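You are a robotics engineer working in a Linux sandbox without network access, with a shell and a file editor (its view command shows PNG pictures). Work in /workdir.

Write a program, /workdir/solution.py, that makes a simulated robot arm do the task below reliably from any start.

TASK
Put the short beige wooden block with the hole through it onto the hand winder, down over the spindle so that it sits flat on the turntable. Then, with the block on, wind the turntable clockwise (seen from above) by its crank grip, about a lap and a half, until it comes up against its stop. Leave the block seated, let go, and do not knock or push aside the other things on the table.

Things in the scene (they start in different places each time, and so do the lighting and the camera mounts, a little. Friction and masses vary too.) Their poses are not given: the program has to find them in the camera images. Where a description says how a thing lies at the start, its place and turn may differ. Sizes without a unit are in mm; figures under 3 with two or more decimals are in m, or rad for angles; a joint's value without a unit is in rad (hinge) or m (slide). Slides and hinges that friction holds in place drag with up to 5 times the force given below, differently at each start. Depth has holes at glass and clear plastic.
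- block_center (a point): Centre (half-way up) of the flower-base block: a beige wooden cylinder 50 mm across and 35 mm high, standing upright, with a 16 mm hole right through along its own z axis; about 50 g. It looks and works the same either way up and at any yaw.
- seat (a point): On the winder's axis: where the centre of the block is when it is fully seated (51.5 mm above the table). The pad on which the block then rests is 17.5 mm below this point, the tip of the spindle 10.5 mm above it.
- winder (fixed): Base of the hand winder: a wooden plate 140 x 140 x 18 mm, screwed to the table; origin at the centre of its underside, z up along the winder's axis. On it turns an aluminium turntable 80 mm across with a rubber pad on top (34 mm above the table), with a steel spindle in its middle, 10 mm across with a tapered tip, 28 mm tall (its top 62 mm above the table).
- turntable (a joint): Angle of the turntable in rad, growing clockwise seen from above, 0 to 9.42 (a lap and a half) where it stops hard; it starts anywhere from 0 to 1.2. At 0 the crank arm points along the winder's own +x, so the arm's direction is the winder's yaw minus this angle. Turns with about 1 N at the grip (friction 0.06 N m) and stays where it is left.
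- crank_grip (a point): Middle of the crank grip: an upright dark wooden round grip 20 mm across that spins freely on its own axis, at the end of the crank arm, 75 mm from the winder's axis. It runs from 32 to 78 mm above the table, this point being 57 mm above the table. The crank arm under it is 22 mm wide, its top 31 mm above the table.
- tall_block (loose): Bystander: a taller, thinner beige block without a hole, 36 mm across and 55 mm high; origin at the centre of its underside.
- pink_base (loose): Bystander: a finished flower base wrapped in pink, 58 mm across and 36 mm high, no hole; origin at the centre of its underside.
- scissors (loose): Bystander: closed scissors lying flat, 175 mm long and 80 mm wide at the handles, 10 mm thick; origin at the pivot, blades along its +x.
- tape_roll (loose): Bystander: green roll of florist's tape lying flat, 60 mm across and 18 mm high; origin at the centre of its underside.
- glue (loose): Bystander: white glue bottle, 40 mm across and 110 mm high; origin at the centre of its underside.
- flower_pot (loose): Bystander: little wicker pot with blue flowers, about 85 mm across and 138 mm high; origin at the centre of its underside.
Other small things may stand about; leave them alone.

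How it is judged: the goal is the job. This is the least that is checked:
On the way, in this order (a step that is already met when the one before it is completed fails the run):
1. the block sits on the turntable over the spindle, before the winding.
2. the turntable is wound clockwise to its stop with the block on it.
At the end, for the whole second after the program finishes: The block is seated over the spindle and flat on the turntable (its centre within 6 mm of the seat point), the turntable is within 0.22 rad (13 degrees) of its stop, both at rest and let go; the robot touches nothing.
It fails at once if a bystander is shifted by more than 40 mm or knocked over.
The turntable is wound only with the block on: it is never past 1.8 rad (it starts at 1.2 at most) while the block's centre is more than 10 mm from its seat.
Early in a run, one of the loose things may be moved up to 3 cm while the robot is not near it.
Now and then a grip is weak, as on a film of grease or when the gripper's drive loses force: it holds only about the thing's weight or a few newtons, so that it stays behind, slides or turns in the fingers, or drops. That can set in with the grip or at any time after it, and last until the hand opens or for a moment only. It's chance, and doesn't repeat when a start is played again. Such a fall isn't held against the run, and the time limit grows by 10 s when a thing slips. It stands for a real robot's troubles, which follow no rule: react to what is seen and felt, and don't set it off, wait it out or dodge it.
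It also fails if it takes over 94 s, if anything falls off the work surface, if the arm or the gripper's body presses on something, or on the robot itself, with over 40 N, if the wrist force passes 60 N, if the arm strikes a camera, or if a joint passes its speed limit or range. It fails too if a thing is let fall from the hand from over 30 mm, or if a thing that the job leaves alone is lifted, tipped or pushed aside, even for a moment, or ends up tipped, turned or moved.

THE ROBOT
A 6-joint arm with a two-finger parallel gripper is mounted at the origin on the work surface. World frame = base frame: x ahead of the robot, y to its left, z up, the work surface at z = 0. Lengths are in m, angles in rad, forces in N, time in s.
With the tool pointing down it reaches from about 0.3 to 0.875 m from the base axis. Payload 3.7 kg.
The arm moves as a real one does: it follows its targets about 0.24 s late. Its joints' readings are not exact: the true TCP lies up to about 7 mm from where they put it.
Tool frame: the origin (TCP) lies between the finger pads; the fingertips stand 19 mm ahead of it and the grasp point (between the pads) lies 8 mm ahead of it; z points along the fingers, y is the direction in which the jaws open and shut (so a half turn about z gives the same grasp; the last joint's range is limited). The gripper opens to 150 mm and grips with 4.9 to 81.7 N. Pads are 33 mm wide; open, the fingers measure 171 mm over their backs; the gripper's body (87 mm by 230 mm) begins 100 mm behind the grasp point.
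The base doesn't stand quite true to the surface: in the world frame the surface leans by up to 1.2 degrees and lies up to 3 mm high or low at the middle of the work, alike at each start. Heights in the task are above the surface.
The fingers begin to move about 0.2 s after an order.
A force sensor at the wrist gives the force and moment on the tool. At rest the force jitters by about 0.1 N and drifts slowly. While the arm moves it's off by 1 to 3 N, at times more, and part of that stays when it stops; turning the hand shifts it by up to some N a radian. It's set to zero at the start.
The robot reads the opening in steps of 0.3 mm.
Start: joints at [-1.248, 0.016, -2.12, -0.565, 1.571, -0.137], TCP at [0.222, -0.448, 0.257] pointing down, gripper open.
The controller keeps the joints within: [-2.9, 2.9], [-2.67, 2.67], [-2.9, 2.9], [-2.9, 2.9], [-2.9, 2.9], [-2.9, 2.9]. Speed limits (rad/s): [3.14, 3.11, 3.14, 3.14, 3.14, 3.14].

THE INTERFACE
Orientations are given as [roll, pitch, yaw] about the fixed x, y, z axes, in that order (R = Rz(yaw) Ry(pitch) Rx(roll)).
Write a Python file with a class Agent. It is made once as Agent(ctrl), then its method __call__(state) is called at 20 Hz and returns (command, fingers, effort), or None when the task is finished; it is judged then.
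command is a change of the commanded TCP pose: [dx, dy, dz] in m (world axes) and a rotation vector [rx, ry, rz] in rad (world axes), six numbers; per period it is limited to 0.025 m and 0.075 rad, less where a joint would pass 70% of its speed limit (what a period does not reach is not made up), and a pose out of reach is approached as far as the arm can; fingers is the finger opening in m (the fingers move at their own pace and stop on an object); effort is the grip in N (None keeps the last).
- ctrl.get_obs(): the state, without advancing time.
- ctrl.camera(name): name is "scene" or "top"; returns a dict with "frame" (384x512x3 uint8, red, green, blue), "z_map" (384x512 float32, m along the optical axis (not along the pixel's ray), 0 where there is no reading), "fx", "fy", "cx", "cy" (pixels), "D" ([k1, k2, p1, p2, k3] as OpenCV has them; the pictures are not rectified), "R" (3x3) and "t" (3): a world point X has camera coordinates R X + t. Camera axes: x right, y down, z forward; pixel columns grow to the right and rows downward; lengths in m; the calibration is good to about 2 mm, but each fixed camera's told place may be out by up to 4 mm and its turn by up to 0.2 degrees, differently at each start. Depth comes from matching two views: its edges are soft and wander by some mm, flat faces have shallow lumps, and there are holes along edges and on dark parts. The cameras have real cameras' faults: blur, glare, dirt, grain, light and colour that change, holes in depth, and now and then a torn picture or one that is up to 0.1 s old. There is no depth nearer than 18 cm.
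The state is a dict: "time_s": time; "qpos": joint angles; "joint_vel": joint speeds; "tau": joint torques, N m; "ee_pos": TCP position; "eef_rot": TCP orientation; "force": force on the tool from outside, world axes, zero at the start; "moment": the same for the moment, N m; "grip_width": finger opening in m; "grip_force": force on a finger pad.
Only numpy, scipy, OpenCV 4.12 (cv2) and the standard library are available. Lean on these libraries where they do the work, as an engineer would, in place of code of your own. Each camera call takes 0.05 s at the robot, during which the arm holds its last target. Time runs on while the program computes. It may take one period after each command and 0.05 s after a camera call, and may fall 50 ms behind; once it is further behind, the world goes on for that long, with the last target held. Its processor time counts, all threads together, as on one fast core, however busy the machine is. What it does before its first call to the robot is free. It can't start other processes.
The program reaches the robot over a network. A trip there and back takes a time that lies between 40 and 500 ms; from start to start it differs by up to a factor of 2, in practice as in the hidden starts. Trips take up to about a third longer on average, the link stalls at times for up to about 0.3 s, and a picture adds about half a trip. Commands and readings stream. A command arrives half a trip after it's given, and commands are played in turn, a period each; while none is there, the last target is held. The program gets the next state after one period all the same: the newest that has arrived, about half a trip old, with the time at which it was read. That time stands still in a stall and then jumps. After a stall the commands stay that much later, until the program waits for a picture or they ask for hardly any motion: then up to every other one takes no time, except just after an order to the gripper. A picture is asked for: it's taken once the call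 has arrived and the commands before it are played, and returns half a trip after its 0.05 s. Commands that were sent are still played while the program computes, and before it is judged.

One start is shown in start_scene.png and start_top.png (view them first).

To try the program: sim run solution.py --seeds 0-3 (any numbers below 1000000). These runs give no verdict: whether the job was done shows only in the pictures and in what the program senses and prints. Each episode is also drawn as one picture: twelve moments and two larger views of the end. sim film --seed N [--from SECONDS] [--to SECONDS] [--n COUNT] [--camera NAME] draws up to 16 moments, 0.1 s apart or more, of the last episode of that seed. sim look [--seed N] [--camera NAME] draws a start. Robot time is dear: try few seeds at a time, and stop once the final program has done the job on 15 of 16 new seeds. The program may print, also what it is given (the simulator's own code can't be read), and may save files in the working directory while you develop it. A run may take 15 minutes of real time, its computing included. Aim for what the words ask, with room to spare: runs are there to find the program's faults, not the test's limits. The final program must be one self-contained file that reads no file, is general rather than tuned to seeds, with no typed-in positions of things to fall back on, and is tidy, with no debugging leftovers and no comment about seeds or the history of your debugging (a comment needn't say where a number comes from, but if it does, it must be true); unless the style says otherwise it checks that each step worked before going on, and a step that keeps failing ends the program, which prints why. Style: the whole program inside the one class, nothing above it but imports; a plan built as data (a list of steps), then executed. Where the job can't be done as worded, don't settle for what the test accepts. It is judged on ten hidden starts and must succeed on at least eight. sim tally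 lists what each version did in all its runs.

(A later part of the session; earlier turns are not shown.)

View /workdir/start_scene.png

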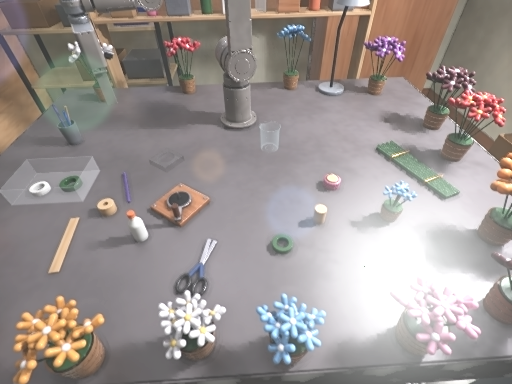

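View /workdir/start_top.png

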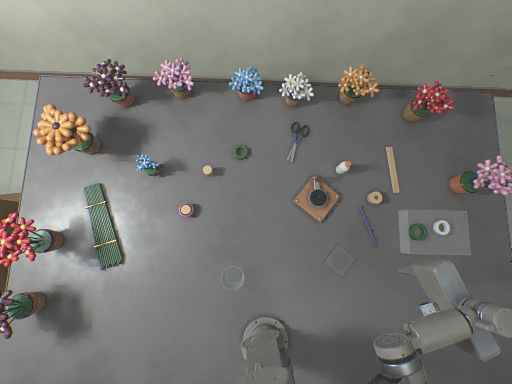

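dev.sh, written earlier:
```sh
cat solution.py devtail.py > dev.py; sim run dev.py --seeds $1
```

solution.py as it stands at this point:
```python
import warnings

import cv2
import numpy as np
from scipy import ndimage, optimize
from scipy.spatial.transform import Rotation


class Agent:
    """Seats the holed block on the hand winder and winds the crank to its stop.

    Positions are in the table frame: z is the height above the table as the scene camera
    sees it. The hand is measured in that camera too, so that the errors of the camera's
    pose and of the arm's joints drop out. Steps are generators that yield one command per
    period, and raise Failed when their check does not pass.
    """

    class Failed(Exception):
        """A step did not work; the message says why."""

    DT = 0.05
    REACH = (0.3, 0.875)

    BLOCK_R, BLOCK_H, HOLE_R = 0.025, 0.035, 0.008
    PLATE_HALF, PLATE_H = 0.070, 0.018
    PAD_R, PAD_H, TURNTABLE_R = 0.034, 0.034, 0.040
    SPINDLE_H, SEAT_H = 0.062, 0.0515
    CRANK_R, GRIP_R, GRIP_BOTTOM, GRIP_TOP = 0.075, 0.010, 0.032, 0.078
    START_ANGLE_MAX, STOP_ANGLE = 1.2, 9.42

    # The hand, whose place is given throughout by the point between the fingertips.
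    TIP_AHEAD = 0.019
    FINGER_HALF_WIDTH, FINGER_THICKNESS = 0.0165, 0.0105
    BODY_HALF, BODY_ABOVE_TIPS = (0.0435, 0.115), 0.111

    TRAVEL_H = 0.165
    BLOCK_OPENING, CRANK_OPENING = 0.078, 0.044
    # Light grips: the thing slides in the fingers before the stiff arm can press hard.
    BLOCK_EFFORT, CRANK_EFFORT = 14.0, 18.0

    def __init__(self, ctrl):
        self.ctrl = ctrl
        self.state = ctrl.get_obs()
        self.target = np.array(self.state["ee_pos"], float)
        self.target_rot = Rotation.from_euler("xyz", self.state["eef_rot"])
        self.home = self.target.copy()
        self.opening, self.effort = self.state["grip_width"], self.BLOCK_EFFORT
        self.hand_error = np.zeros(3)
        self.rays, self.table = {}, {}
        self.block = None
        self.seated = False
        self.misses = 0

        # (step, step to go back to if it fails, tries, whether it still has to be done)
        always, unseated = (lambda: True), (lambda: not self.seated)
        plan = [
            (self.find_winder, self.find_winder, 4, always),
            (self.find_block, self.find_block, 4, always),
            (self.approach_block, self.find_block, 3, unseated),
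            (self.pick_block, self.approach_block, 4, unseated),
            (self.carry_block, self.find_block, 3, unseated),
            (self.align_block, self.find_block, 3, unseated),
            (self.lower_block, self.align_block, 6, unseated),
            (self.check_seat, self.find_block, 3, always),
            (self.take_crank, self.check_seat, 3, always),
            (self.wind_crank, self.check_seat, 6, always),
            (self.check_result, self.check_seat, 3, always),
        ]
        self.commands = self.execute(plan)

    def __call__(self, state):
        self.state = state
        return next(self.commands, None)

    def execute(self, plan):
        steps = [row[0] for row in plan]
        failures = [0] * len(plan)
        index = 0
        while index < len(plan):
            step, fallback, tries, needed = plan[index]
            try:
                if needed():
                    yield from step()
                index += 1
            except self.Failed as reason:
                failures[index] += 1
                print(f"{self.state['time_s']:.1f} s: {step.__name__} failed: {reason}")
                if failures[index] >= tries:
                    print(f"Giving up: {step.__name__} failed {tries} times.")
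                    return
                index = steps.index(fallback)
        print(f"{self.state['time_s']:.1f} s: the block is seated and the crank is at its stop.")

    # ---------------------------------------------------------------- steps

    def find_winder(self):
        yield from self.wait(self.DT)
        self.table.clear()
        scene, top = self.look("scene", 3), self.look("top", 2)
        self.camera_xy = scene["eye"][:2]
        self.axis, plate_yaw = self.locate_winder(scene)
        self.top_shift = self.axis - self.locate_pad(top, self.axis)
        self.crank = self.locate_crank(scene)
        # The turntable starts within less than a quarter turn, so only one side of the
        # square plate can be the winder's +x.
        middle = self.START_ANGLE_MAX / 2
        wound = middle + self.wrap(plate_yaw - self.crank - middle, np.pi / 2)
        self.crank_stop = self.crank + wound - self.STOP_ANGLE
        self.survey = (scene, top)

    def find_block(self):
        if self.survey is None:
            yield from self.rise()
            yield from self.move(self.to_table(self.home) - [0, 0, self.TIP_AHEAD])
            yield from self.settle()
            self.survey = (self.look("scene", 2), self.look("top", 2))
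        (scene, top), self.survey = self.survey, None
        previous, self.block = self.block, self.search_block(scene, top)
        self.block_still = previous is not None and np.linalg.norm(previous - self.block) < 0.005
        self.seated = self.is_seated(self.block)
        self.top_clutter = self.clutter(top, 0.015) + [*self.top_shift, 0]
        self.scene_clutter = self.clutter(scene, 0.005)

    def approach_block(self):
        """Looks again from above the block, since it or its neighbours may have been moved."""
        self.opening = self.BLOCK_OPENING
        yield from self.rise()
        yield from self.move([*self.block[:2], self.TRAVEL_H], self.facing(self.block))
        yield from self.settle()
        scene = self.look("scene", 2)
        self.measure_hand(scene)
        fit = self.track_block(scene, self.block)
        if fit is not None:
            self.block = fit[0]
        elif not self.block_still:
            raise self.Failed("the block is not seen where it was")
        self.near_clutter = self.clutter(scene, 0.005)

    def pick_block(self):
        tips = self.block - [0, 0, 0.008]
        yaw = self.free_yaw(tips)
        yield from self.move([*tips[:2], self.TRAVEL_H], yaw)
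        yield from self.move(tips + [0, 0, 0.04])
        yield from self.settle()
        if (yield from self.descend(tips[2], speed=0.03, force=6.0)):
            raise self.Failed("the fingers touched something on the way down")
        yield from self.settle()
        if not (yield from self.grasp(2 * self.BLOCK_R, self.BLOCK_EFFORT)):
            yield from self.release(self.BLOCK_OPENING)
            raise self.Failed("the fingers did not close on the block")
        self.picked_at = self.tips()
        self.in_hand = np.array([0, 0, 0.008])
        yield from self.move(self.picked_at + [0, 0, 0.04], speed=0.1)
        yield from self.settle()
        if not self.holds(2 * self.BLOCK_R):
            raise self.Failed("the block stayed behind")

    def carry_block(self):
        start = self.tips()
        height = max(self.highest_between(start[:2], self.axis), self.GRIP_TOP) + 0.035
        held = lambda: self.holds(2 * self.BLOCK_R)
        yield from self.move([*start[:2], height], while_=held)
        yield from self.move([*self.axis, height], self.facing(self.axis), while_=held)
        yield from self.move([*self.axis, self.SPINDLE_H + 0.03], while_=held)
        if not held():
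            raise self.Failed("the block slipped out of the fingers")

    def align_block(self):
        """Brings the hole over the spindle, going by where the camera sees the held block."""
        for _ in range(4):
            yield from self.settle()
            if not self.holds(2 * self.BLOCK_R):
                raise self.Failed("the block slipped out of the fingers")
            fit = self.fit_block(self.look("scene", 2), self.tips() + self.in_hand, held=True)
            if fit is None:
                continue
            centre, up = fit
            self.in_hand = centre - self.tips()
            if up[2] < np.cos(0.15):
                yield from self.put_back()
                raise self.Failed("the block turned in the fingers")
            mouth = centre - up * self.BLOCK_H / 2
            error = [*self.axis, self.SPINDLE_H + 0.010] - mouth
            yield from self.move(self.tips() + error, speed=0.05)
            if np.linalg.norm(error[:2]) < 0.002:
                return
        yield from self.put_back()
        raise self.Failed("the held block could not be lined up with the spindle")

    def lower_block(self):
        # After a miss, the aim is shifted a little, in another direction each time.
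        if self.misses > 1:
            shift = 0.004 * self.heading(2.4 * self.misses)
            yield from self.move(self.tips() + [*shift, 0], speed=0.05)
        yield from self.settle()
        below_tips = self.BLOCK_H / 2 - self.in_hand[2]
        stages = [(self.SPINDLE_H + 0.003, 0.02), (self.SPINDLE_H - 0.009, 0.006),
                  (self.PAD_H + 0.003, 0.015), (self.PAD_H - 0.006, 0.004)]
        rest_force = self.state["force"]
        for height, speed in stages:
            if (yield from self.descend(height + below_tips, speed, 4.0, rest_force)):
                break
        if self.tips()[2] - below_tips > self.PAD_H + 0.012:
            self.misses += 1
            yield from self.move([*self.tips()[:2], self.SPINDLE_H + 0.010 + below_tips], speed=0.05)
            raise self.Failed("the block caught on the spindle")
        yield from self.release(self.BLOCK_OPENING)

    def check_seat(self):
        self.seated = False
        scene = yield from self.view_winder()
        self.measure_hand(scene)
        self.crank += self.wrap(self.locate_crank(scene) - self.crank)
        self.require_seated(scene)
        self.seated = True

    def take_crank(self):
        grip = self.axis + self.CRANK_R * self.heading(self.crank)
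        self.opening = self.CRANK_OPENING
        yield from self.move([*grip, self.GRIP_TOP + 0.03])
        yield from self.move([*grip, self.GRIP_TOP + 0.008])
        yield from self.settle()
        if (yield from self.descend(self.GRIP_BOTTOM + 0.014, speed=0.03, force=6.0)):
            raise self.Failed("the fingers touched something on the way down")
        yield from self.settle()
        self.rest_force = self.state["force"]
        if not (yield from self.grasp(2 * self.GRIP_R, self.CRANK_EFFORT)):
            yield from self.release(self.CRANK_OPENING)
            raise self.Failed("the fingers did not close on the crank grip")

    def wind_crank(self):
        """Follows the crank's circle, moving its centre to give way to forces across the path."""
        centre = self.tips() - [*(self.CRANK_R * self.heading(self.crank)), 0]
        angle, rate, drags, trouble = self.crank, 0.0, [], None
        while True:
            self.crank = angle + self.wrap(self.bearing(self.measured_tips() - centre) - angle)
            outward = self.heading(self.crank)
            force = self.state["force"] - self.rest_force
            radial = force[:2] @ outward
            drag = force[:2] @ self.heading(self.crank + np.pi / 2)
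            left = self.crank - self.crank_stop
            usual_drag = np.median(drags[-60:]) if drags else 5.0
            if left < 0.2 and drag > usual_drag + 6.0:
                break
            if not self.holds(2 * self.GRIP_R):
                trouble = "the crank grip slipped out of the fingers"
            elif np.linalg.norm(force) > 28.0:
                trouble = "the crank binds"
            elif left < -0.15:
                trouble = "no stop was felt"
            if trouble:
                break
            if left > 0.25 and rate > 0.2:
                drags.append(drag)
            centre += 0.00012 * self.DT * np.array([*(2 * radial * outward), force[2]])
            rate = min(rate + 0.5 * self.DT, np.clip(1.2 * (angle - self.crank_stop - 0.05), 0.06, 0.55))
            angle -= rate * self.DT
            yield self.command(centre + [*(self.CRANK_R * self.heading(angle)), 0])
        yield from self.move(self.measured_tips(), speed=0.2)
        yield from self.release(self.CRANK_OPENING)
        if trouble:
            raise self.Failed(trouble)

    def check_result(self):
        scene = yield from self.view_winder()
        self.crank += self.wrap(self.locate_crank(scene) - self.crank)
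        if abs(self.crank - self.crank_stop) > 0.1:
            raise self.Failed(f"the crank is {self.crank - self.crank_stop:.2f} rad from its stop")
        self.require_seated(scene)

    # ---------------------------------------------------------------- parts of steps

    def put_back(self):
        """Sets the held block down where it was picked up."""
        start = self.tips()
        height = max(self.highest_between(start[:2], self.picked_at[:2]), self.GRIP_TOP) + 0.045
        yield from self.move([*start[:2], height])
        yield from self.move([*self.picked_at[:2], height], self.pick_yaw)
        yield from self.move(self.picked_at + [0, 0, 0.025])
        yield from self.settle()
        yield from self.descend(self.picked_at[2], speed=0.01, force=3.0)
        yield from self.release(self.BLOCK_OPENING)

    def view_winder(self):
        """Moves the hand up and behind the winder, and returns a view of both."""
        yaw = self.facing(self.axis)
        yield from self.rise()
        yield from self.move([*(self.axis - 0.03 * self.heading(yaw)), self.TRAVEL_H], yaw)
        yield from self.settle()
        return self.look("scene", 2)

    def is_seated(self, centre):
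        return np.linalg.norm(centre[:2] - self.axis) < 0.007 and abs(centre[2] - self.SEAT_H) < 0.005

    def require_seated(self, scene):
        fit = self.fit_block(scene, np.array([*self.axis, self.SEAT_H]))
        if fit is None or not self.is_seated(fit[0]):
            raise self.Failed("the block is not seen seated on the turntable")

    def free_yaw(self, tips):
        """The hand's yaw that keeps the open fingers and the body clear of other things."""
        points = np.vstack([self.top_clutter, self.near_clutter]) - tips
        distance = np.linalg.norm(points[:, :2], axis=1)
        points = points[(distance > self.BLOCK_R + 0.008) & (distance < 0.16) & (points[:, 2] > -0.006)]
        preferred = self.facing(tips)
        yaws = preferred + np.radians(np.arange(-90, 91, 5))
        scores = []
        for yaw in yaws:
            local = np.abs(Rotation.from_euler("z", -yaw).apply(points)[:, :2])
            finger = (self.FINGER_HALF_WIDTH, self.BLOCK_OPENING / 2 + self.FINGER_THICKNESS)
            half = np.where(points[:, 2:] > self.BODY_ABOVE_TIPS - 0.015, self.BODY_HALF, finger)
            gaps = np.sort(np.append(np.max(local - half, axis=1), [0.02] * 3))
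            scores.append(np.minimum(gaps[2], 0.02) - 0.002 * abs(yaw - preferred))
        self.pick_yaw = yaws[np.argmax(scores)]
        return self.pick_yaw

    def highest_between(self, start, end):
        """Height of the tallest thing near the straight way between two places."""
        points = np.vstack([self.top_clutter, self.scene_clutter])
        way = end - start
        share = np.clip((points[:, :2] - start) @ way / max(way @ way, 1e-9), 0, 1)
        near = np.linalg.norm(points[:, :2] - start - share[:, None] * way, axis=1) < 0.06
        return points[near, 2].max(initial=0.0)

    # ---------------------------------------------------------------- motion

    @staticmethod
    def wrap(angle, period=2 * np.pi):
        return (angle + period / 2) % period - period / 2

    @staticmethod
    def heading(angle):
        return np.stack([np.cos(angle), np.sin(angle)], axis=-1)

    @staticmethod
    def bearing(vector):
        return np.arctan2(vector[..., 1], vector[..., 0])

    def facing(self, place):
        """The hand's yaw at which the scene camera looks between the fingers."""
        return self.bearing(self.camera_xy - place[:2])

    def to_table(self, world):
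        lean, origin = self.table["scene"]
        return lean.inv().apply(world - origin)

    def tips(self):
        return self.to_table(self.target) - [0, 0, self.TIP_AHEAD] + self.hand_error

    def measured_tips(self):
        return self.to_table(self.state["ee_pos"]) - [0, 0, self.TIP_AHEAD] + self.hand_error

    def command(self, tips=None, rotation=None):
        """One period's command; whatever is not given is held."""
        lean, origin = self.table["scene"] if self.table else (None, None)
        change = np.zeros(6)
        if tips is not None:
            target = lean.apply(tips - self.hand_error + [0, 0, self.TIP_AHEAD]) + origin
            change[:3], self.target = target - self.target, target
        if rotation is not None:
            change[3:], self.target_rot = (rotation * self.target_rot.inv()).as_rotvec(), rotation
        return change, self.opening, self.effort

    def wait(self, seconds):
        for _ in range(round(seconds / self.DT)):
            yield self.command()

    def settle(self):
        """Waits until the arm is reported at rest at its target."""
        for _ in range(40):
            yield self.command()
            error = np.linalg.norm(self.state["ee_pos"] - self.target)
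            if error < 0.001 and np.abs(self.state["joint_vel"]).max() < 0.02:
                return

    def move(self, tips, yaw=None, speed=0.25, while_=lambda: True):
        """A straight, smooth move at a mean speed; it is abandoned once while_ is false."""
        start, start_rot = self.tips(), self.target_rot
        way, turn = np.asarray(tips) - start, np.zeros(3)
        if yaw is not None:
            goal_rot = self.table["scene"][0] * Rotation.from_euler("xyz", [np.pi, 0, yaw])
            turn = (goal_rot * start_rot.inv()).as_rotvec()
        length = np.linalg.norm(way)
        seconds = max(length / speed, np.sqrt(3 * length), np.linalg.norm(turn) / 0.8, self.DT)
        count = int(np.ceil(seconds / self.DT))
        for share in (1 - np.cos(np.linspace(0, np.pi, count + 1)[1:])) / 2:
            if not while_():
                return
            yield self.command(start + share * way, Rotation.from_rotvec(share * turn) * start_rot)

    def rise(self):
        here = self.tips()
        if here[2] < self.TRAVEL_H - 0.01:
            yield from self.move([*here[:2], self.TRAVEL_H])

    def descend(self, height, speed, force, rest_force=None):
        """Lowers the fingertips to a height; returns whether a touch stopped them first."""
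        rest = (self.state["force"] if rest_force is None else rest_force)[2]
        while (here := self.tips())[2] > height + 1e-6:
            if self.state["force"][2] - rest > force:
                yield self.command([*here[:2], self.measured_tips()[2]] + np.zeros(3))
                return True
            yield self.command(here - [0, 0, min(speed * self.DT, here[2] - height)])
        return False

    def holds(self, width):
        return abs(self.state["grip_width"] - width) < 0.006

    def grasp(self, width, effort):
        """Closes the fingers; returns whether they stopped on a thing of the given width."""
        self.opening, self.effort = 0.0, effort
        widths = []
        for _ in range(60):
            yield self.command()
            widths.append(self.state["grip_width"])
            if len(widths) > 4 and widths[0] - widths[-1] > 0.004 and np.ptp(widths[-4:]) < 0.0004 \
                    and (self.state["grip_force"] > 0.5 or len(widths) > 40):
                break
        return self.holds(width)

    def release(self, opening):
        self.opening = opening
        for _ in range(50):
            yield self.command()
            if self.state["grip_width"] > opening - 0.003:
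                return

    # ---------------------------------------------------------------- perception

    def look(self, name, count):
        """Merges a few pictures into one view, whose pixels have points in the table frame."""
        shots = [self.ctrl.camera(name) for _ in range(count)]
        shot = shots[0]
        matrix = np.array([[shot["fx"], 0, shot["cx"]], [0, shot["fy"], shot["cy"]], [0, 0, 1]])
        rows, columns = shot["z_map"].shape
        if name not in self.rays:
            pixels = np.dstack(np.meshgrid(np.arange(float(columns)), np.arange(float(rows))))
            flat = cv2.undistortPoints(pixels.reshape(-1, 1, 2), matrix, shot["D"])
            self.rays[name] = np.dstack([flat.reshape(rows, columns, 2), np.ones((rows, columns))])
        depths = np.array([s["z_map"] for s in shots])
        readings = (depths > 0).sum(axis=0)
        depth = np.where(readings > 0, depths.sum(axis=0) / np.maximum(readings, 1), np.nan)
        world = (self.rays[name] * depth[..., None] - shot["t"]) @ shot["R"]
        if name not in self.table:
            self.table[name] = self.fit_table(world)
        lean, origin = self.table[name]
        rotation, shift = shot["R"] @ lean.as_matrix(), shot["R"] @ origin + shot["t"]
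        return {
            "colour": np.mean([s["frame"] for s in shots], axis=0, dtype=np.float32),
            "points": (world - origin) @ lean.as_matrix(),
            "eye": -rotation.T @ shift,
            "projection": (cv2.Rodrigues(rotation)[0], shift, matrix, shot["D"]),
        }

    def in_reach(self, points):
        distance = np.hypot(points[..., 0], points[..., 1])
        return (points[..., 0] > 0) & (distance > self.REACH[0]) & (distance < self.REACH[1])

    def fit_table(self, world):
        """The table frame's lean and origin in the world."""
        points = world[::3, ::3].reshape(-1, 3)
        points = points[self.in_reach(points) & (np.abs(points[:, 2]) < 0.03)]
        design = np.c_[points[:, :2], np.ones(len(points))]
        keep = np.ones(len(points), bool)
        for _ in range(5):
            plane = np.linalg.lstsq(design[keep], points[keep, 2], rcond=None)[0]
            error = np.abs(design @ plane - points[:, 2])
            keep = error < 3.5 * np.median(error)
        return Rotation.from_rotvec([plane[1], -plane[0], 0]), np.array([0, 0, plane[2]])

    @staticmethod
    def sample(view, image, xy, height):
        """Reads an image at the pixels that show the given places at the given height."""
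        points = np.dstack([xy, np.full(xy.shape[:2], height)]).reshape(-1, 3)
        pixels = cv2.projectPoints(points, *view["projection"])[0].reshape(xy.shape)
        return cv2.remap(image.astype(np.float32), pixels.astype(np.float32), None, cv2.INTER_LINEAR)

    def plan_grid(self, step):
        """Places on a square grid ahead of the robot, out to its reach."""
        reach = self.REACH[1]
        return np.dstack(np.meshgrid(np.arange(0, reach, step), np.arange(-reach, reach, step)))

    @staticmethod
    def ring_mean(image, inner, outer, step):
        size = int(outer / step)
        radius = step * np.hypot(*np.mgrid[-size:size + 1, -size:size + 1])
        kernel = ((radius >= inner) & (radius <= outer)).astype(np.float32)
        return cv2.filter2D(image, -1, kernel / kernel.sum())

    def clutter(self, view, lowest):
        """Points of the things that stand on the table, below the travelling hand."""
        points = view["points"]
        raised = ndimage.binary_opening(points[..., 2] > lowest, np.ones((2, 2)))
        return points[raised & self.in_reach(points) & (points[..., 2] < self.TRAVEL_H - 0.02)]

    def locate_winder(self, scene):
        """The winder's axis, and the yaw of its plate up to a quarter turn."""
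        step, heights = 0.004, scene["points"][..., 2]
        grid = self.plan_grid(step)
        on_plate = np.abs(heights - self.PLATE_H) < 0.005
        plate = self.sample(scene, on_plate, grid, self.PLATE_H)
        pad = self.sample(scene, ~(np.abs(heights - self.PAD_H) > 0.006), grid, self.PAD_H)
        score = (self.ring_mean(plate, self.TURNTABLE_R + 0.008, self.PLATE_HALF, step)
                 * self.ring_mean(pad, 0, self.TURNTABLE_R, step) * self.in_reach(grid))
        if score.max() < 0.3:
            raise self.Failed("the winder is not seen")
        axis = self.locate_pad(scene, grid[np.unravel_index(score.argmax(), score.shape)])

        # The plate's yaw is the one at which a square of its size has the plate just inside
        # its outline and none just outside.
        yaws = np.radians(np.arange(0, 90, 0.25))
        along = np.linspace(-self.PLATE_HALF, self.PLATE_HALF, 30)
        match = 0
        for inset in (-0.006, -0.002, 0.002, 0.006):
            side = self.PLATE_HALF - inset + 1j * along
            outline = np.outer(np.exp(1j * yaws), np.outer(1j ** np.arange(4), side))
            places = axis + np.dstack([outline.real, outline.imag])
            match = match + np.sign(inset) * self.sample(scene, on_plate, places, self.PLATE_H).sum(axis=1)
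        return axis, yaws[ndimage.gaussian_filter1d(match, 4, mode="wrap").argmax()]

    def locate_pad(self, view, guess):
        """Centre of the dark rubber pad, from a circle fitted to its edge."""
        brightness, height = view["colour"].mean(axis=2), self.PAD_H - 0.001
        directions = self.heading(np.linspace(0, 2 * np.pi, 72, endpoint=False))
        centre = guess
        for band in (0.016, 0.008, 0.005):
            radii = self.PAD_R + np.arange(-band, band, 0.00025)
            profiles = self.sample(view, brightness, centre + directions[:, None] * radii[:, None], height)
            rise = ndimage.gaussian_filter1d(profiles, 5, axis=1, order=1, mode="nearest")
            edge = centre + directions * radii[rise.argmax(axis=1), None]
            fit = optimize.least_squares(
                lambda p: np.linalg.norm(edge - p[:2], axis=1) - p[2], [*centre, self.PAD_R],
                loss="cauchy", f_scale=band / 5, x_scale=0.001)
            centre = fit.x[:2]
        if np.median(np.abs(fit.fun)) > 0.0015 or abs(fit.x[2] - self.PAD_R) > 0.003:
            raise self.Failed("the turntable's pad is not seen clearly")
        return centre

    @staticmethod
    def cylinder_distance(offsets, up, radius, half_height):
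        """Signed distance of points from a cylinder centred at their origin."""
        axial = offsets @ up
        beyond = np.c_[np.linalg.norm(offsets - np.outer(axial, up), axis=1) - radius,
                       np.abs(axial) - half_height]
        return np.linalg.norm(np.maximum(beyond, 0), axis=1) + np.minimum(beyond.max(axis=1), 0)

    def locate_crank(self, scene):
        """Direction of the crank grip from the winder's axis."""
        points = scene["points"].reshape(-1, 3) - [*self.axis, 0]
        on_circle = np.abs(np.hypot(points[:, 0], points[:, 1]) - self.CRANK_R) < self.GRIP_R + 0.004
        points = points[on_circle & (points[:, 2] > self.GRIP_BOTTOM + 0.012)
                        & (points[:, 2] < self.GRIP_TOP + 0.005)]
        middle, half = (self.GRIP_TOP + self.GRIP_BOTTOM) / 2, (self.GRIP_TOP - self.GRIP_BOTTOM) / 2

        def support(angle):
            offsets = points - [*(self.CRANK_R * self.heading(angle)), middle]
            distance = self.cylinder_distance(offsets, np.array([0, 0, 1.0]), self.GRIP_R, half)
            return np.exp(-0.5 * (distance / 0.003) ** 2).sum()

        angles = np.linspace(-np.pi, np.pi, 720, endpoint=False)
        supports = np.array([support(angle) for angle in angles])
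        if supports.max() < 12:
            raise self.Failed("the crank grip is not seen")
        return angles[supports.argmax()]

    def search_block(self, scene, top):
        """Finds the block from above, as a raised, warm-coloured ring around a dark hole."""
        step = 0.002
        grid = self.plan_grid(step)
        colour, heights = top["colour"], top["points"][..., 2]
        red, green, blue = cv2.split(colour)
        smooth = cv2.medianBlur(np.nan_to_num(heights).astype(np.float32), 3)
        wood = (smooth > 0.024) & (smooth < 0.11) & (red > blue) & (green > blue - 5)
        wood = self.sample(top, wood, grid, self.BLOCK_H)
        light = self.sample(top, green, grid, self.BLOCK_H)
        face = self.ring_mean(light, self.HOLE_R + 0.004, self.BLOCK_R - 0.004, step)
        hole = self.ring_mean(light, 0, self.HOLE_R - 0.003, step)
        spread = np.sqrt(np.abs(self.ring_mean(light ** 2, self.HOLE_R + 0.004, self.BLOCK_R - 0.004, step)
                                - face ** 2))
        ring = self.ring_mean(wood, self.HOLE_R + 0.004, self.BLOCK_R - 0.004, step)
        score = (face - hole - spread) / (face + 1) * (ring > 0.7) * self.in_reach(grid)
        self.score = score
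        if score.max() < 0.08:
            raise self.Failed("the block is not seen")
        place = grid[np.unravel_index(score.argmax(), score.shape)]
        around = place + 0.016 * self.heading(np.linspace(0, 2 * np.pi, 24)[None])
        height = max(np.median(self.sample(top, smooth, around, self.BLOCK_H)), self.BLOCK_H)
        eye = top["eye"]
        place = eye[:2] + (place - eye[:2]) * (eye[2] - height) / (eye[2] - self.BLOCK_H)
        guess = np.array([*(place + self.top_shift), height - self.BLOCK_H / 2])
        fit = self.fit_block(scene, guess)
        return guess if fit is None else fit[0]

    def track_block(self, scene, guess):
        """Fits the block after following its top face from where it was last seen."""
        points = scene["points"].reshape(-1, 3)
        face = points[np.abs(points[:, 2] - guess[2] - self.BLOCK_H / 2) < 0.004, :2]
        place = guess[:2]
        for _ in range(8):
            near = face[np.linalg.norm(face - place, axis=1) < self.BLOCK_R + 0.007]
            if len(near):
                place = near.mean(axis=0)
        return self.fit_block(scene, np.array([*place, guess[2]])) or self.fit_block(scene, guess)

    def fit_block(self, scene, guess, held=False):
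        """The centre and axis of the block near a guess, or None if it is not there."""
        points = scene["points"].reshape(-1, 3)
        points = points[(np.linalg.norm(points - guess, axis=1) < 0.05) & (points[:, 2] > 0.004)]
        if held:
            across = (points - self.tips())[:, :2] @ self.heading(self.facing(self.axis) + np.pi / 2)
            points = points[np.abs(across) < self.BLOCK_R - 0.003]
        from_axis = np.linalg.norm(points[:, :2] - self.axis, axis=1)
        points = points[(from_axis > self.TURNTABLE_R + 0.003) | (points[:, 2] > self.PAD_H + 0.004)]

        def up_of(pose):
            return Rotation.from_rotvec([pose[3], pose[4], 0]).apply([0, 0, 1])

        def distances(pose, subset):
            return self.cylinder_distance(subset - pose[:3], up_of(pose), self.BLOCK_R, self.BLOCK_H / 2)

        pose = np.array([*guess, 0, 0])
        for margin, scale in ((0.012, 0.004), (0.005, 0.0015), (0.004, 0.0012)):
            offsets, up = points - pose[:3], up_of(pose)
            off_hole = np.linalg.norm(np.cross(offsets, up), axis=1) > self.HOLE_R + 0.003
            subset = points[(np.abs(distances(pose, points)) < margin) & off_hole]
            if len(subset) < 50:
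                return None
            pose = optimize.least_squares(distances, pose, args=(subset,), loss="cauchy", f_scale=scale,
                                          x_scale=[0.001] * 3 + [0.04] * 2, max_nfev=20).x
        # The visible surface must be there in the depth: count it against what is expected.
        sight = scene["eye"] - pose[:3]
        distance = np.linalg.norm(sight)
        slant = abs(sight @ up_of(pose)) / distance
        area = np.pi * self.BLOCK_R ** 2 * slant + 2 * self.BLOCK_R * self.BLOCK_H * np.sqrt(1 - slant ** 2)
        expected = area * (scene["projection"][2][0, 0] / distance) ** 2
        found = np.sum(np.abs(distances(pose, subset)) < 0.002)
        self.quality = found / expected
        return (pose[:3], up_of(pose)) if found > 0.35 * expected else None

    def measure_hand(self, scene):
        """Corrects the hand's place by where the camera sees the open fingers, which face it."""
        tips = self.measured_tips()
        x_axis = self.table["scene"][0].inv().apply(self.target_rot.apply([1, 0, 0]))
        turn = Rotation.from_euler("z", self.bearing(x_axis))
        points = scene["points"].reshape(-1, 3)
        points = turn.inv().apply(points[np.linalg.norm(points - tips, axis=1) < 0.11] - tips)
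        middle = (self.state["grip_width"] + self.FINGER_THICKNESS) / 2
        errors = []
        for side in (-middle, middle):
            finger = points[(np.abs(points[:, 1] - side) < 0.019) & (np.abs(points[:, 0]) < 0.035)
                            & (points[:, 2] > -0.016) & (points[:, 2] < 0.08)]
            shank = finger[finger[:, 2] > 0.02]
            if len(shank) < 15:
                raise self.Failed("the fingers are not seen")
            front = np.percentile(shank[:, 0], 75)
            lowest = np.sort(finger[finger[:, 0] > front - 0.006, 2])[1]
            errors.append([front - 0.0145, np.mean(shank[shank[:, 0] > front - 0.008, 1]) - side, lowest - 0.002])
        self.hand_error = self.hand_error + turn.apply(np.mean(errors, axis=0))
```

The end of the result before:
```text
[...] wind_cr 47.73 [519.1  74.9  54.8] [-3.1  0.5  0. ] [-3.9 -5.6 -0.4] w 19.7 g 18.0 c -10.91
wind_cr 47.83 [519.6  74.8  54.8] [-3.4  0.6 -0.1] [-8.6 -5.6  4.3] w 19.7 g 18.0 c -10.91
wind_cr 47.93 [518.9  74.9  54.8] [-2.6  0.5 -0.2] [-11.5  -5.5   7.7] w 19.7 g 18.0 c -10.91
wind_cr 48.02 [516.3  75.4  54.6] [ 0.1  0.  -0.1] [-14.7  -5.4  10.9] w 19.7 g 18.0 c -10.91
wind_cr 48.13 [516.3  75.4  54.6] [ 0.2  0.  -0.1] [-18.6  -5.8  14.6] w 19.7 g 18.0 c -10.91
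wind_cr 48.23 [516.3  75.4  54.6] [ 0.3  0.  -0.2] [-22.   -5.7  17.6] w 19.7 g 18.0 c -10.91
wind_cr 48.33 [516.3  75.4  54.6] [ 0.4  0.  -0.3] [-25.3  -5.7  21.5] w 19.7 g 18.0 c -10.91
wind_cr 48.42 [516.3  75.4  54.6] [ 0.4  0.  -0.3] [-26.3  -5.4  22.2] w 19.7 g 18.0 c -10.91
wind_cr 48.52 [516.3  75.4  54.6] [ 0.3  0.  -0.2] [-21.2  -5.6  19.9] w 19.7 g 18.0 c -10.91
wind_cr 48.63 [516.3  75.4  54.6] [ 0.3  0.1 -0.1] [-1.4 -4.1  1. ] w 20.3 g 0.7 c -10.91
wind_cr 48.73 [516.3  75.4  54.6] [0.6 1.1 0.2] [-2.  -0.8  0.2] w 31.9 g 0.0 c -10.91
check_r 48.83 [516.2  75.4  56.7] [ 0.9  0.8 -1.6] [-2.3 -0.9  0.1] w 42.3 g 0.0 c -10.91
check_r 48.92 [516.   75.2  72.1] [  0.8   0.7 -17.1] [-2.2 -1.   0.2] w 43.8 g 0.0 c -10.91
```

```bash
cd /workdir; python3 - <<'E'
s=open('solution.py').read()
s=s.replace('''        yield from self.move(self.measured_tips(), speed=0.2)
        yield from self.release(self.CRANK_OPENING)
''','''        self.opening = self.CRANK_OPENING
        ease = 0.0 if trouble else 0.001
        yield self.command(self.measured_tips() + [*(ease * self.heading(self.crank + np.pi / 2)), 0])
        yield from self.release(self.CRANK_OPENING)
''')
s=s.replace("14.0, 18.0","14.0, 15.0").replace("> 28.0","> 35.0")
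s=s.replace("yield self.command([*here[:2], self.measured_tips()[2]] + np.zeros(3))","yield self.command(np.array([*here[:2], self.measured_tips()[2] + 0.0005]))")
open('solution.py','w').write(s)
E
bash dev.sh 1-6
```

```text
seed 1: ran (50.35 s, 0.57 s of it while the program computed)
  peaks (forces smoothed over 0.04 s; joint_speed as a share of its limit): {'wrist_N': 22.62, 'joint_speed': 0.39}
  printed:
    0.0 find_winder | axis [625.4  12.1] crank 0.64 wound 0.72 
    0.0 find_block | fit [-106.6  253.7   16.9] [-2.5 -2.2] 
    0.0 approach_block | hand [ 5.8 -7.8  8.2] fit [-83.8 245.1  16.9] [ 0.5 -0.8] 
    5.8 pick_block | yaw -0.09 
    11.7 carry_block | 
    13.5 align_block | fit [ -1.8   0.3 101.6] [-0.8  1.4] inhand [-1.8  0.3  9.6] 
    15.0 lower_block | bottom 35.0 
    20.6 check_seat | hand [ 3.4 -7.4  6. ] fit [ 0.7  0.5 51.4] [ 0.5 -1.6] 
    22.2 take_crank | 
    26.9 wind_crank | left 0.019 
    46.5 check_result | fit [-2.  -1.9 51.4] [ 1.8 -0.9] left -0.022 
    48.4 s: the block is seated and the crank is at its stop.
seed 2: ran (52.62 s, 0.53 s of it while the program computed)
  peaks (forces smoothed over 0.04 s; joint_speed as a share of its limit): {'wrist_N': 25.11, 'joint_speed': 0.34}
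  printed:
    0.0 find_winder | axis [ 452.1 -184.5] crank -2.83 wound 1.02 
    0.0 find_block | fit [202.2 422.4  17. ] [-1.4 -1.2] 
    0.0 approach_block | hand [ 1.6 -2.2  6.2] fit [217.1 431.7  17.3] [-1.  -1.9] 
    5.8 pick_block | yaw 0.44 
    12.0 carry_block | 
    14.7 align_block | fit [-3.8  1.4 98.4] [ 0.7 -0.3] fit [-0.1 -0.6 89.6] [-1.9  1.9] inhand [-4.   0.9  6.4] 
    17.3 lower_block | bottom 34.2 
    23.1 check_seat | hand [-3.9 -0.7  2.3] fit [ 1.6  1.  51.2] [-1.8  2.1] 
    24.6 take_crank | 
    29.3 wind_crank | left 0.007 
    48.7 check_result | fit [-1.9 -1.9 51.4] [-2.1  2.3] left 0.034 
    50.6 s: the block is seated and the crank is at its stop.
seed 3: ran (50.76 s, 0.53 s of it while the program computed)
  peaks (forces smoothed over 0.04 s; joint_speed as a share of its limit): {'wrist_N': 22.01, 'joint_speed': 0.45}
  printed:
    0.0 find_winder | axis [ 482.3 -107.5] crank -1.19 wound 1.13 
    0.0 find_block | fit [  66.8 -339.2   17.4] [-0.2  1. ] 
    0.0 approach_block | hand [-0.5 -3.6  4.4] fit [  86.9 -346.9   16.8] [-0.3 -2.1] 
    4.7 pick_block | yaw -0.79 
    11.4 carry_block | 
    13.7 align_block | fit [ 2.1  0.5 99.9] [0.  1.2] fit [-0.7 -0.5 89.3] [ 0.1 -0.1] inhand [ 1.4 -0.4  7.8] 
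    16.4 lower_block | bottom 34.6 
    21.6 check_seat | hand [-0.8 -3.6  9.5] fit [ 1.   0.3 51. ] [1.1 0.8] 
    23.1 take_crank | 
    27.9 wind_crank | left 0.012 
    47.1 check_result | fit [-2.3 -0.6 50.9] [ 0.6 -1.3] left 0.026 
    48.8 s: the block is seated and the crank is at its stop.
seed 4: ran (50.4 s, 0.5 s of it while the program computed)
  peaks (forces smoothed over 0.04 s; joint_speed as a share of its limit): {'wrist_N': 20.09, 'joint_speed': 0.39}
  printed:
    0.0 find_winder | axis [ 537.6 -138.4] crank -2.36 wound 0.75 
    0.0 find_block | fit [-34.9 307.   16.4] [-0.8  1.2] 
    0.0 approach_block | hand [-2.4 -4.1 11.5] fit [-17.8 298.4  16.9] [ 0.1 -0.4] 
    5.3 pick_block | yaw 0.00 
    11.2 carry_block | 
    13.2 align_block | fit [ -0.8  -1.3 102. ] [-1.4 -0.5] inhand [-0.8 -1.3 10. ] 
    14.6 lower_block | bottom 34.9 
    20.1 check_seat | hand [-5.3 -5.3 10.5] fit [-0.6 -0.4 50.5] [-0.8  0.2] 
    21.6 take_crank | 
    26.2 wind_crank | left -0.025 
    46.6 check_result | fit [-2.4 -0.7 50.7] [-1.5 -2. ] left 0.017 
    48.5 s: the block is seated and the crank is at its stop.
seed 5: ran (52.11 s, 0.35 s of it while the program computed)
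  peaks (forces smoothed over 0.04 s; joint_speed as a share of its limit): {'wrist_N': 19.77, 'joint_speed': 0.47}
  printed:
    0.0 find_winder | axis [638.6 -11.7] crank -1.19 wound 0.55 
    0.0 find_block | fit [ 35.  245.3  17.3] [-0.6  0.5] 
    0.0 approach_block | hand [ 4.3 -7.4  9.9] fit [  9.2 257.2  16.9] [-1.4  1.1] 
    5.4 pick_block | yaw -1.31 
    12.4 carry_block | 
    15.4 align_block | fit [ -2.6  -0.9 101.2] [-0.2  0.9] fit [-0.2 -0.5 89.1] [-1.   0.3] inhand [-2.7 -1.7  8.8] 
    17.6 lower_block | bottom 33.9 
    22.9 check_seat | hand [ 2.7 -6.  10.1] fit [ 0.4  1.6 51.2] [ 0.4 -1.2] 
    24.4 take_crank | 
    28.9 wind_crank | left 0.025 
    48.7 check_result | fit [-3.  -1.8 51.6] [-0.6 -1.2] left 0.052 
    50.3 s: the block is seated and the crank is at its stop.
seed 6: ran (52.78 s, 0.35 s of it while the program computed)
  peaks (forces smoothed over 0.04 s; joint_speed as a share of its limit): {'wrist_N': 27.04, 'joint_speed': 0.37}
  printed:
    0.0 find_winder | axis [ 529.1 -204.6] crank -1.52 wound 1.07 
    0.0 find_block | fit [ -8.1 373.2  16.4] [ 0.2 -1.2] 
    0.0 approach_block | hand [ 1.7 -4.3  6.4] fit [ 15.1 369.9  16.2] [-1.3 -0.9] 
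    5.4 pick_block | yaw 0.09 
    11.6 carry_block | 
    13.9 align_block | fit [ -2.1  -2.4 101.6] [-0.3 -3.5] fit [-0.2 -0.8 89.4] [ 2.2 -2. ] inhand [-2.3 -2.2  9.6] 
    16.7 lower_block | bottom 34.6 
    22.2 check_seat | hand [-1.3 -5.6  3.9] fit [ 0.8 -0.4 50.8] [-1. -2.] 
    23.9 take_crank | 
    28.9 wind_crank | left -0.002 
    48.9 check_result | fit [-3.1 -2.2 50.8] [ 0.3 -0.9] left 0.043 
    50.7 s: the block is seated and the crank is at its stop.
seed 1 drawn, picture: /workdir/pics/film_18_1.png
seed 2 drawn, picture: /workdir/pics/film_18_2.png
seed 3 drawn, picture: /workdir/pics/film_18_3.png
seed 4 drawn, picture: /workdir/pics/film_18_4.png
seed 5 drawn, picture: /workdir/pics/film_18_5.png
seed 6 drawn, picture: /workdir/pics/film_18_6.png
6 run
```

```bash
cd /workdir; python3 - <<'E'
s=open('solution.py').read()
def rep(a,b):
    global s
    assert s.count(a)==1,a
    s=s.replace(a,b)
rep("self.PAD_H - 0.001\n","self.PAD_H - 0.002\n")
rep('''        self.quality = found / expected
        return (pose[:3], up_of(pose)) if found > 0.35 * expected else None
''','''        # Soft depth edges round off the block's corners, which puts the fit a little too far away.
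        centre = pose[:3] + 0.0008 * sight / distance
        return (centre, up_of(pose)) if found > 0.35 * expected else None
''')
rep("        self.score = score\n","")
rep('''        self.top_clutter = self.clutter(top, 0.015) + [*self.top_shift, 0]
        self.scene_clutter = self.clutter(scene, 0.005)
''','''        self.top_clutter = self.without_block(self.clutter(top, 0.015) + [*self.top_shift, 0])
        self.scene_clutter = self.without_block(self.clutter(scene, 0.005))
''')
rep('''    def locate_winder(self''','''    def without_block(self, points):
        return points[np.linalg.norm(points[:, :2] - self.block[:2], axis=1) > self.BLOCK_R + 0.01]

    def locate_winder(self''')
rep('''        yield from self.move(tips + [0, 0, 0.04])
        yield from self.settle()
''','''        yield from self.move(tips + [0, 0, 0.04])
        yield from self.settle()
        fit = self.track_block(self.look("scene", 1), self.block)
        if fit is not None and np.linalg.norm(fit[0] - self.block) > 0.006:
            raise self.Failed("the block has moved")
''')
rep("import warnings\n\n","")
open('solution.py','w').write(s)
E
bash dev.sh 7-14 | grep -v "drawn"
```

```text
seed 7: ran (56.73 s, 0.53 s of it while the program computed)
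  peaks (forces smoothed over 0.04 s; joint_speed as a share of its limit): {'wrist_N': 25.38, 'joint_speed': 0.33}
  printed:
    0.0 find_winder | axis [556.9   8.5] crank -1.37 wound 0.82 
    0.0 find_block | fit [ -76.6 -305.3   17.8] [ 0.7 -1.1] 
    0.0 approach_block | hand [-4.5 -0.6  9.2] fit [ -76.6 -305.4   17.4] [ 1.4 -1.3] 
    4.8 pick_block | fit [ -90.4 -313.5   17.8] [-1.2  0.4] 7.3 s: pick_block failed: the block has moved
    7.3 approach_block | hand [-4.8 -1.   9. ] fit [ -90.5 -312.8   18.5] [ 0.9 -0.6] 
    9.4 pick_block | fit [ -90.8 -312.6   17.8] [ 0.4 -1. ] yaw -0.35 
    16.2 carry_block | 
    18.3 align_block | fit [ 2.3 -0.  99.6] [-1.8  0.3] fit [-0.6  0.  89.6] [-1.4  1.4] inhand [ 2.2 -0.1  7.7] 
    21.3 lower_block | bottom 34.6 
    26.5 check_seat | hand [-2.3 -1.   7.1] fit [ 0.5 -0.5 51.9] [-0.4  1.3] 
    28.0 take_crank | 
    32.9 wind_crank | left 0.048 
    52.8 check_result | fit [-1.6 -0.3 51.8] [0.1 0.4] left 0.043 
    54.6 s: the block is seated and the crank is at its stop.
seed 8: ran (50.02 s, 0.52 s of it while the program computed)
  peaks (forces smoothed over 0.04 s; joint_speed as a share of its limit): {'wrist_N': 17.94, 'joint_speed': 0.44}
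  printed:
    0.0 find_winder | axis [483.5   4.4] crank 0.28 wound 0.37 
    0.0 find_block | fit [ 93.  252.   17.8] [0.5 0.7] 
    0.0 approach_block | hand [ 5.4 -5.2  4.1] fit [108.5 255.1  18. ] [-0.2  1.5] 
    5.4 pick_block | fit [108.2 255.9  18. ] [-1.4  1. ] yaw 0.00 
    11.2 carry_block | 
    13.1 align_block | fit [ -3.4   0.1 100.4] [0.1 0.1] fit [-0.2 -0.2 89.2] [0.3 1. ] inhand [-3.6 -0.1  8.1] 
    15.4 lower_block | bottom 35.1 
    20.5 check_seat | hand [ 2.  -4.7  6. ] fit [ 1.3 -0.5 51.2] [-1.2  0. ] 
    22.0 take_crank | 
    26.6 wind_crank | left 0.055 
    46.5 check_result | fit [-1.8 -0.8 51.7] [-0.2  1.7] left 0.004 
    48.2 s: the block is seated and the crank is at its stop.
seed 9: ran (50.13 s, 0.47 s of it while the program computed)
  peaks (forces smoothed over 0.04 s; joint_speed as a share of its limit): {'wrist_N': 25.91, 'joint_speed': 0.37}
  printed:
    0.0 find_winder | axis [591.3 -68.9] crank -0.27 wound 0.96 
    0.0 find_block | fit [-75.8 262.4  17.9] [-1.3  2.2] 
    0.0 approach_block | hand [ 1.6 -2.1  9. ] fit [-57.5 270.2  17.1] [1.  2.5] 
    5.2 pick_block | fit [-58.1 269.5  17.6] [-1.7  2.5] yaw 0.00 
    11.4 carry_block | 
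    13.3 align_block | fit [ -2.4   0.4 100.7] [ 0.1 -0.2] fit [ 0.6 -0.6 89.3] [-1.2  1.8] inhand [-1.8 -0.2  8.5] 
    15.8 lower_block | bottom 34.5 
    21.3 check_seat | hand [-1.6 -2.7  7.9] fit [-0.9  1.  51.7] [1.9 0.5] 
    22.8 take_crank | 
    27.4 wind_crank | left 0.021 
    46.5 check_result | fit [-0.6  0.6 51.7] [ 1.4 -0.3] left -0.009 
    48.2 s: the block is seated and the crank is at its stop.
seed 10: ran (51.62 s, 0.48 s of it while the program computed)
  peaks (forces smoothed over 0.04 s; joint_speed as a share of its limit): {'wrist_N': 23.13, 'joint_speed': 0.37}
  printed:
    0.0 find_winder | axis [ 596.7 -132.2] crank -1.31 wound 0.32 
    0.0 find_block | fit [-60.  422.3  16.4] [ 0.  -1.1] 
    0.0 approach_block | hand [6.7 0.7 6.2] fit [-52.6 401.9  16.9] [-3.4  0.9] 
    5.5 pick_block | fit [-53.1 402.3  16.8] [-2.9 -0.1] yaw 0.09 
    11.4 carry_block | 
    13.8 align_block | fit [ -6.8  -1.  100.6] [-0.6  0.5] fit [ 0.1 -0.3 89.3] [-1.3  0.8] inhand [-6.5 -1.5  8.4] 
    16.1 lower_block | bottom 34.4 
    21.3 check_seat | hand [1.7 0.2 9.1] fit [ 1.4  1.1 51.8] [1.1 2.1] 
    22.9 take_crank | 
    27.5 wind_crank | left 0.025 
    48.0 check_result | fit [-0.9  0.2 52.1] [1.4 1.7] left 0.004 
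    49.8 s: the block is seated and the crank is at its stop.
seed 11: ran (57.63 s, 0.52 s of it while the program computed)
  peaks (forces smoothed over 0.04 s; joint_speed as a share of its limit): {'wrist_N': 26.18, 'joint_speed': 0.38}
  printed:
    0.0 find_winder | axis [500.9 -16.6] crank -2.23 wound 0.56 
    0.0 find_block | fit [  62.9 -304.    18. ] [ 1.7 -0.6] 
    0.0 approach_block | hand [-0.4 -5.   6.8] fit [  53.7 -288.9   13. ] [-3.8 38. ] 
    4.9 pick_block | fit [  54.4 -278.2   18. ] [-1.  -1.4] 7.7 s: pick_block failed: the block has moved
    7.7 approach_block | hand [-0.7 -5.2  9.6] fit [  54.4 -278.5   17.7] [-1.6  1.9] 
    10.0 pick_block | fit [  53.6 -278.2   18.5] [-0.4  0.5] yaw 0.09 
    16.5 carry_block | 
    18.4 align_block | fit [  2.5  -2.2 100.2] [1.6 2.1] fit [-0.1  0.8 89.1] [0.1 1.5] inhand [ 1.9 -2.1  7.8] 
    21.4 lower_block | bottom 34.2 
    26.7 check_seat | hand [ 0.1 -6.  11.9] fit [ 1.1  2.1 51.8] [0.3 2.9] 
    28.3 take_crank | 
    33.2 wind_crank | left -0.008 
    53.7 check_result | fit [-0.1 -1.1 51.7] [-0.9  1.6] left -0.014 
    55.6 s: the block is seated and the crank is at its stop.
seed 12: ran (55.09 s, 0.62 s of it while the program computed)
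  peaks (forces smoothed over 0.04 s; joint_speed as a share of its limit): {'wrist_N': 21.22, 'joint_speed': 0.5}
  printed:
    0.0 find_winder | axis [544.5  62.9] crank -1.09 wound 0.24 
    0.0 find_block | fit [-43.  267.7  17.5] [0.7 2.9] 
    0.0 approach_block | hand [ 4.  -2.2  4.4] fit [-55.9 277.4  17.9] [1.  3.7] 
    6.0 pick_block | fit None fit None yaw -1.40 
    13.8 carry_block | 
    16.8 align_block | fit [ -3.   -1.2 101.1] [0.7 2.7] fit [-0.5  0.4 89.3] [0.5 1.3] inhand [-3.8 -1.6  8.9] 
    19.4 lower_block | bottom 35.1 
    24.5 check_seat | hand [ 1.6 -2.7  3. ] fit [ 1.7 -0.7 51.8] [ 0.3 -1.2] 
    26.1 take_crank | 
    30.9 wind_crank | left 0.033 
    51.4 check_result | fit [-1.5 -1.4 52. ] [-1.6 -0.6] left 0.030 
    53.1 s: the block is seated and the crank is at its stop.
seed 13: stopped at 10.19 s: the force at the wrist passed 60 N (10.19 s, 0.5 s of it while the program computed)
  peaks (forces smoothed over 0.04 s; joint_speed as a share of its limit): {'wrist_N': 60.14, 'joint_speed': 0.43}
  printed:
    0.0 find_winder | axis [626.4  10. ] crank -1.02 wound 0.67 
    0.0 find_block | fit [-294.6  311.7   17.6] [-2.6  0.9] 
    0.0 approach_block | hand [ 0.9 -0.5 13.5] fit [-300.6  285.    17.9] [-3.9  2.3] 
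    5.7 pick_block | fit [-301.5  285.2   17.3] [-0.8  3.7] 
seed 14: ran (52.08 s, 0.53 s of it while the program computed)
  peaks (forces smoothed over 0.04 s; joint_speed as a share of its limit): {'wrist_N': 23.84, 'joint_speed': 0.31}
  printed:
    0.0 find_winder | axis [ 603.4 -133.5] crank 0.03 wound 1.14 
    0.0 find_block | fit [-62.7 321.6  17.8] [ 0.9 -1.5] 
    0.0 approach_block | hand [ 0.1 -1.8  3.3] fit [-41.7 316.1  17.4] [-0.4 -0.8] 
    5.6 pick_block | fit [-42.  315.7  17.1] [-1.2 -2.9] yaw 0.26 
    12.1 carry_block | 
    14.1 align_block | fit [ -2.7  -1.4 100.1] [-0.2  0.4] fit [-0.1  0.1 89.2] [-3.1  0.1] inhand [-2.7 -1.4  7.9] 
    16.9 lower_block | bottom 34.5 
    22.1 check_seat | hand [-1.8 -3.8  6.5] fit [ 0.3 -1.  52.3] [ 0.9 -2.8] 
    23.7 take_crank | 
    28.6 wind_crank | left -0.024 
    48.3 check_result | fit [-0.1  0.7 52.2] [1.4 0.2] left -0.044 
    50.1 s: the block is seated and the crank is at its stop.
8 run
```

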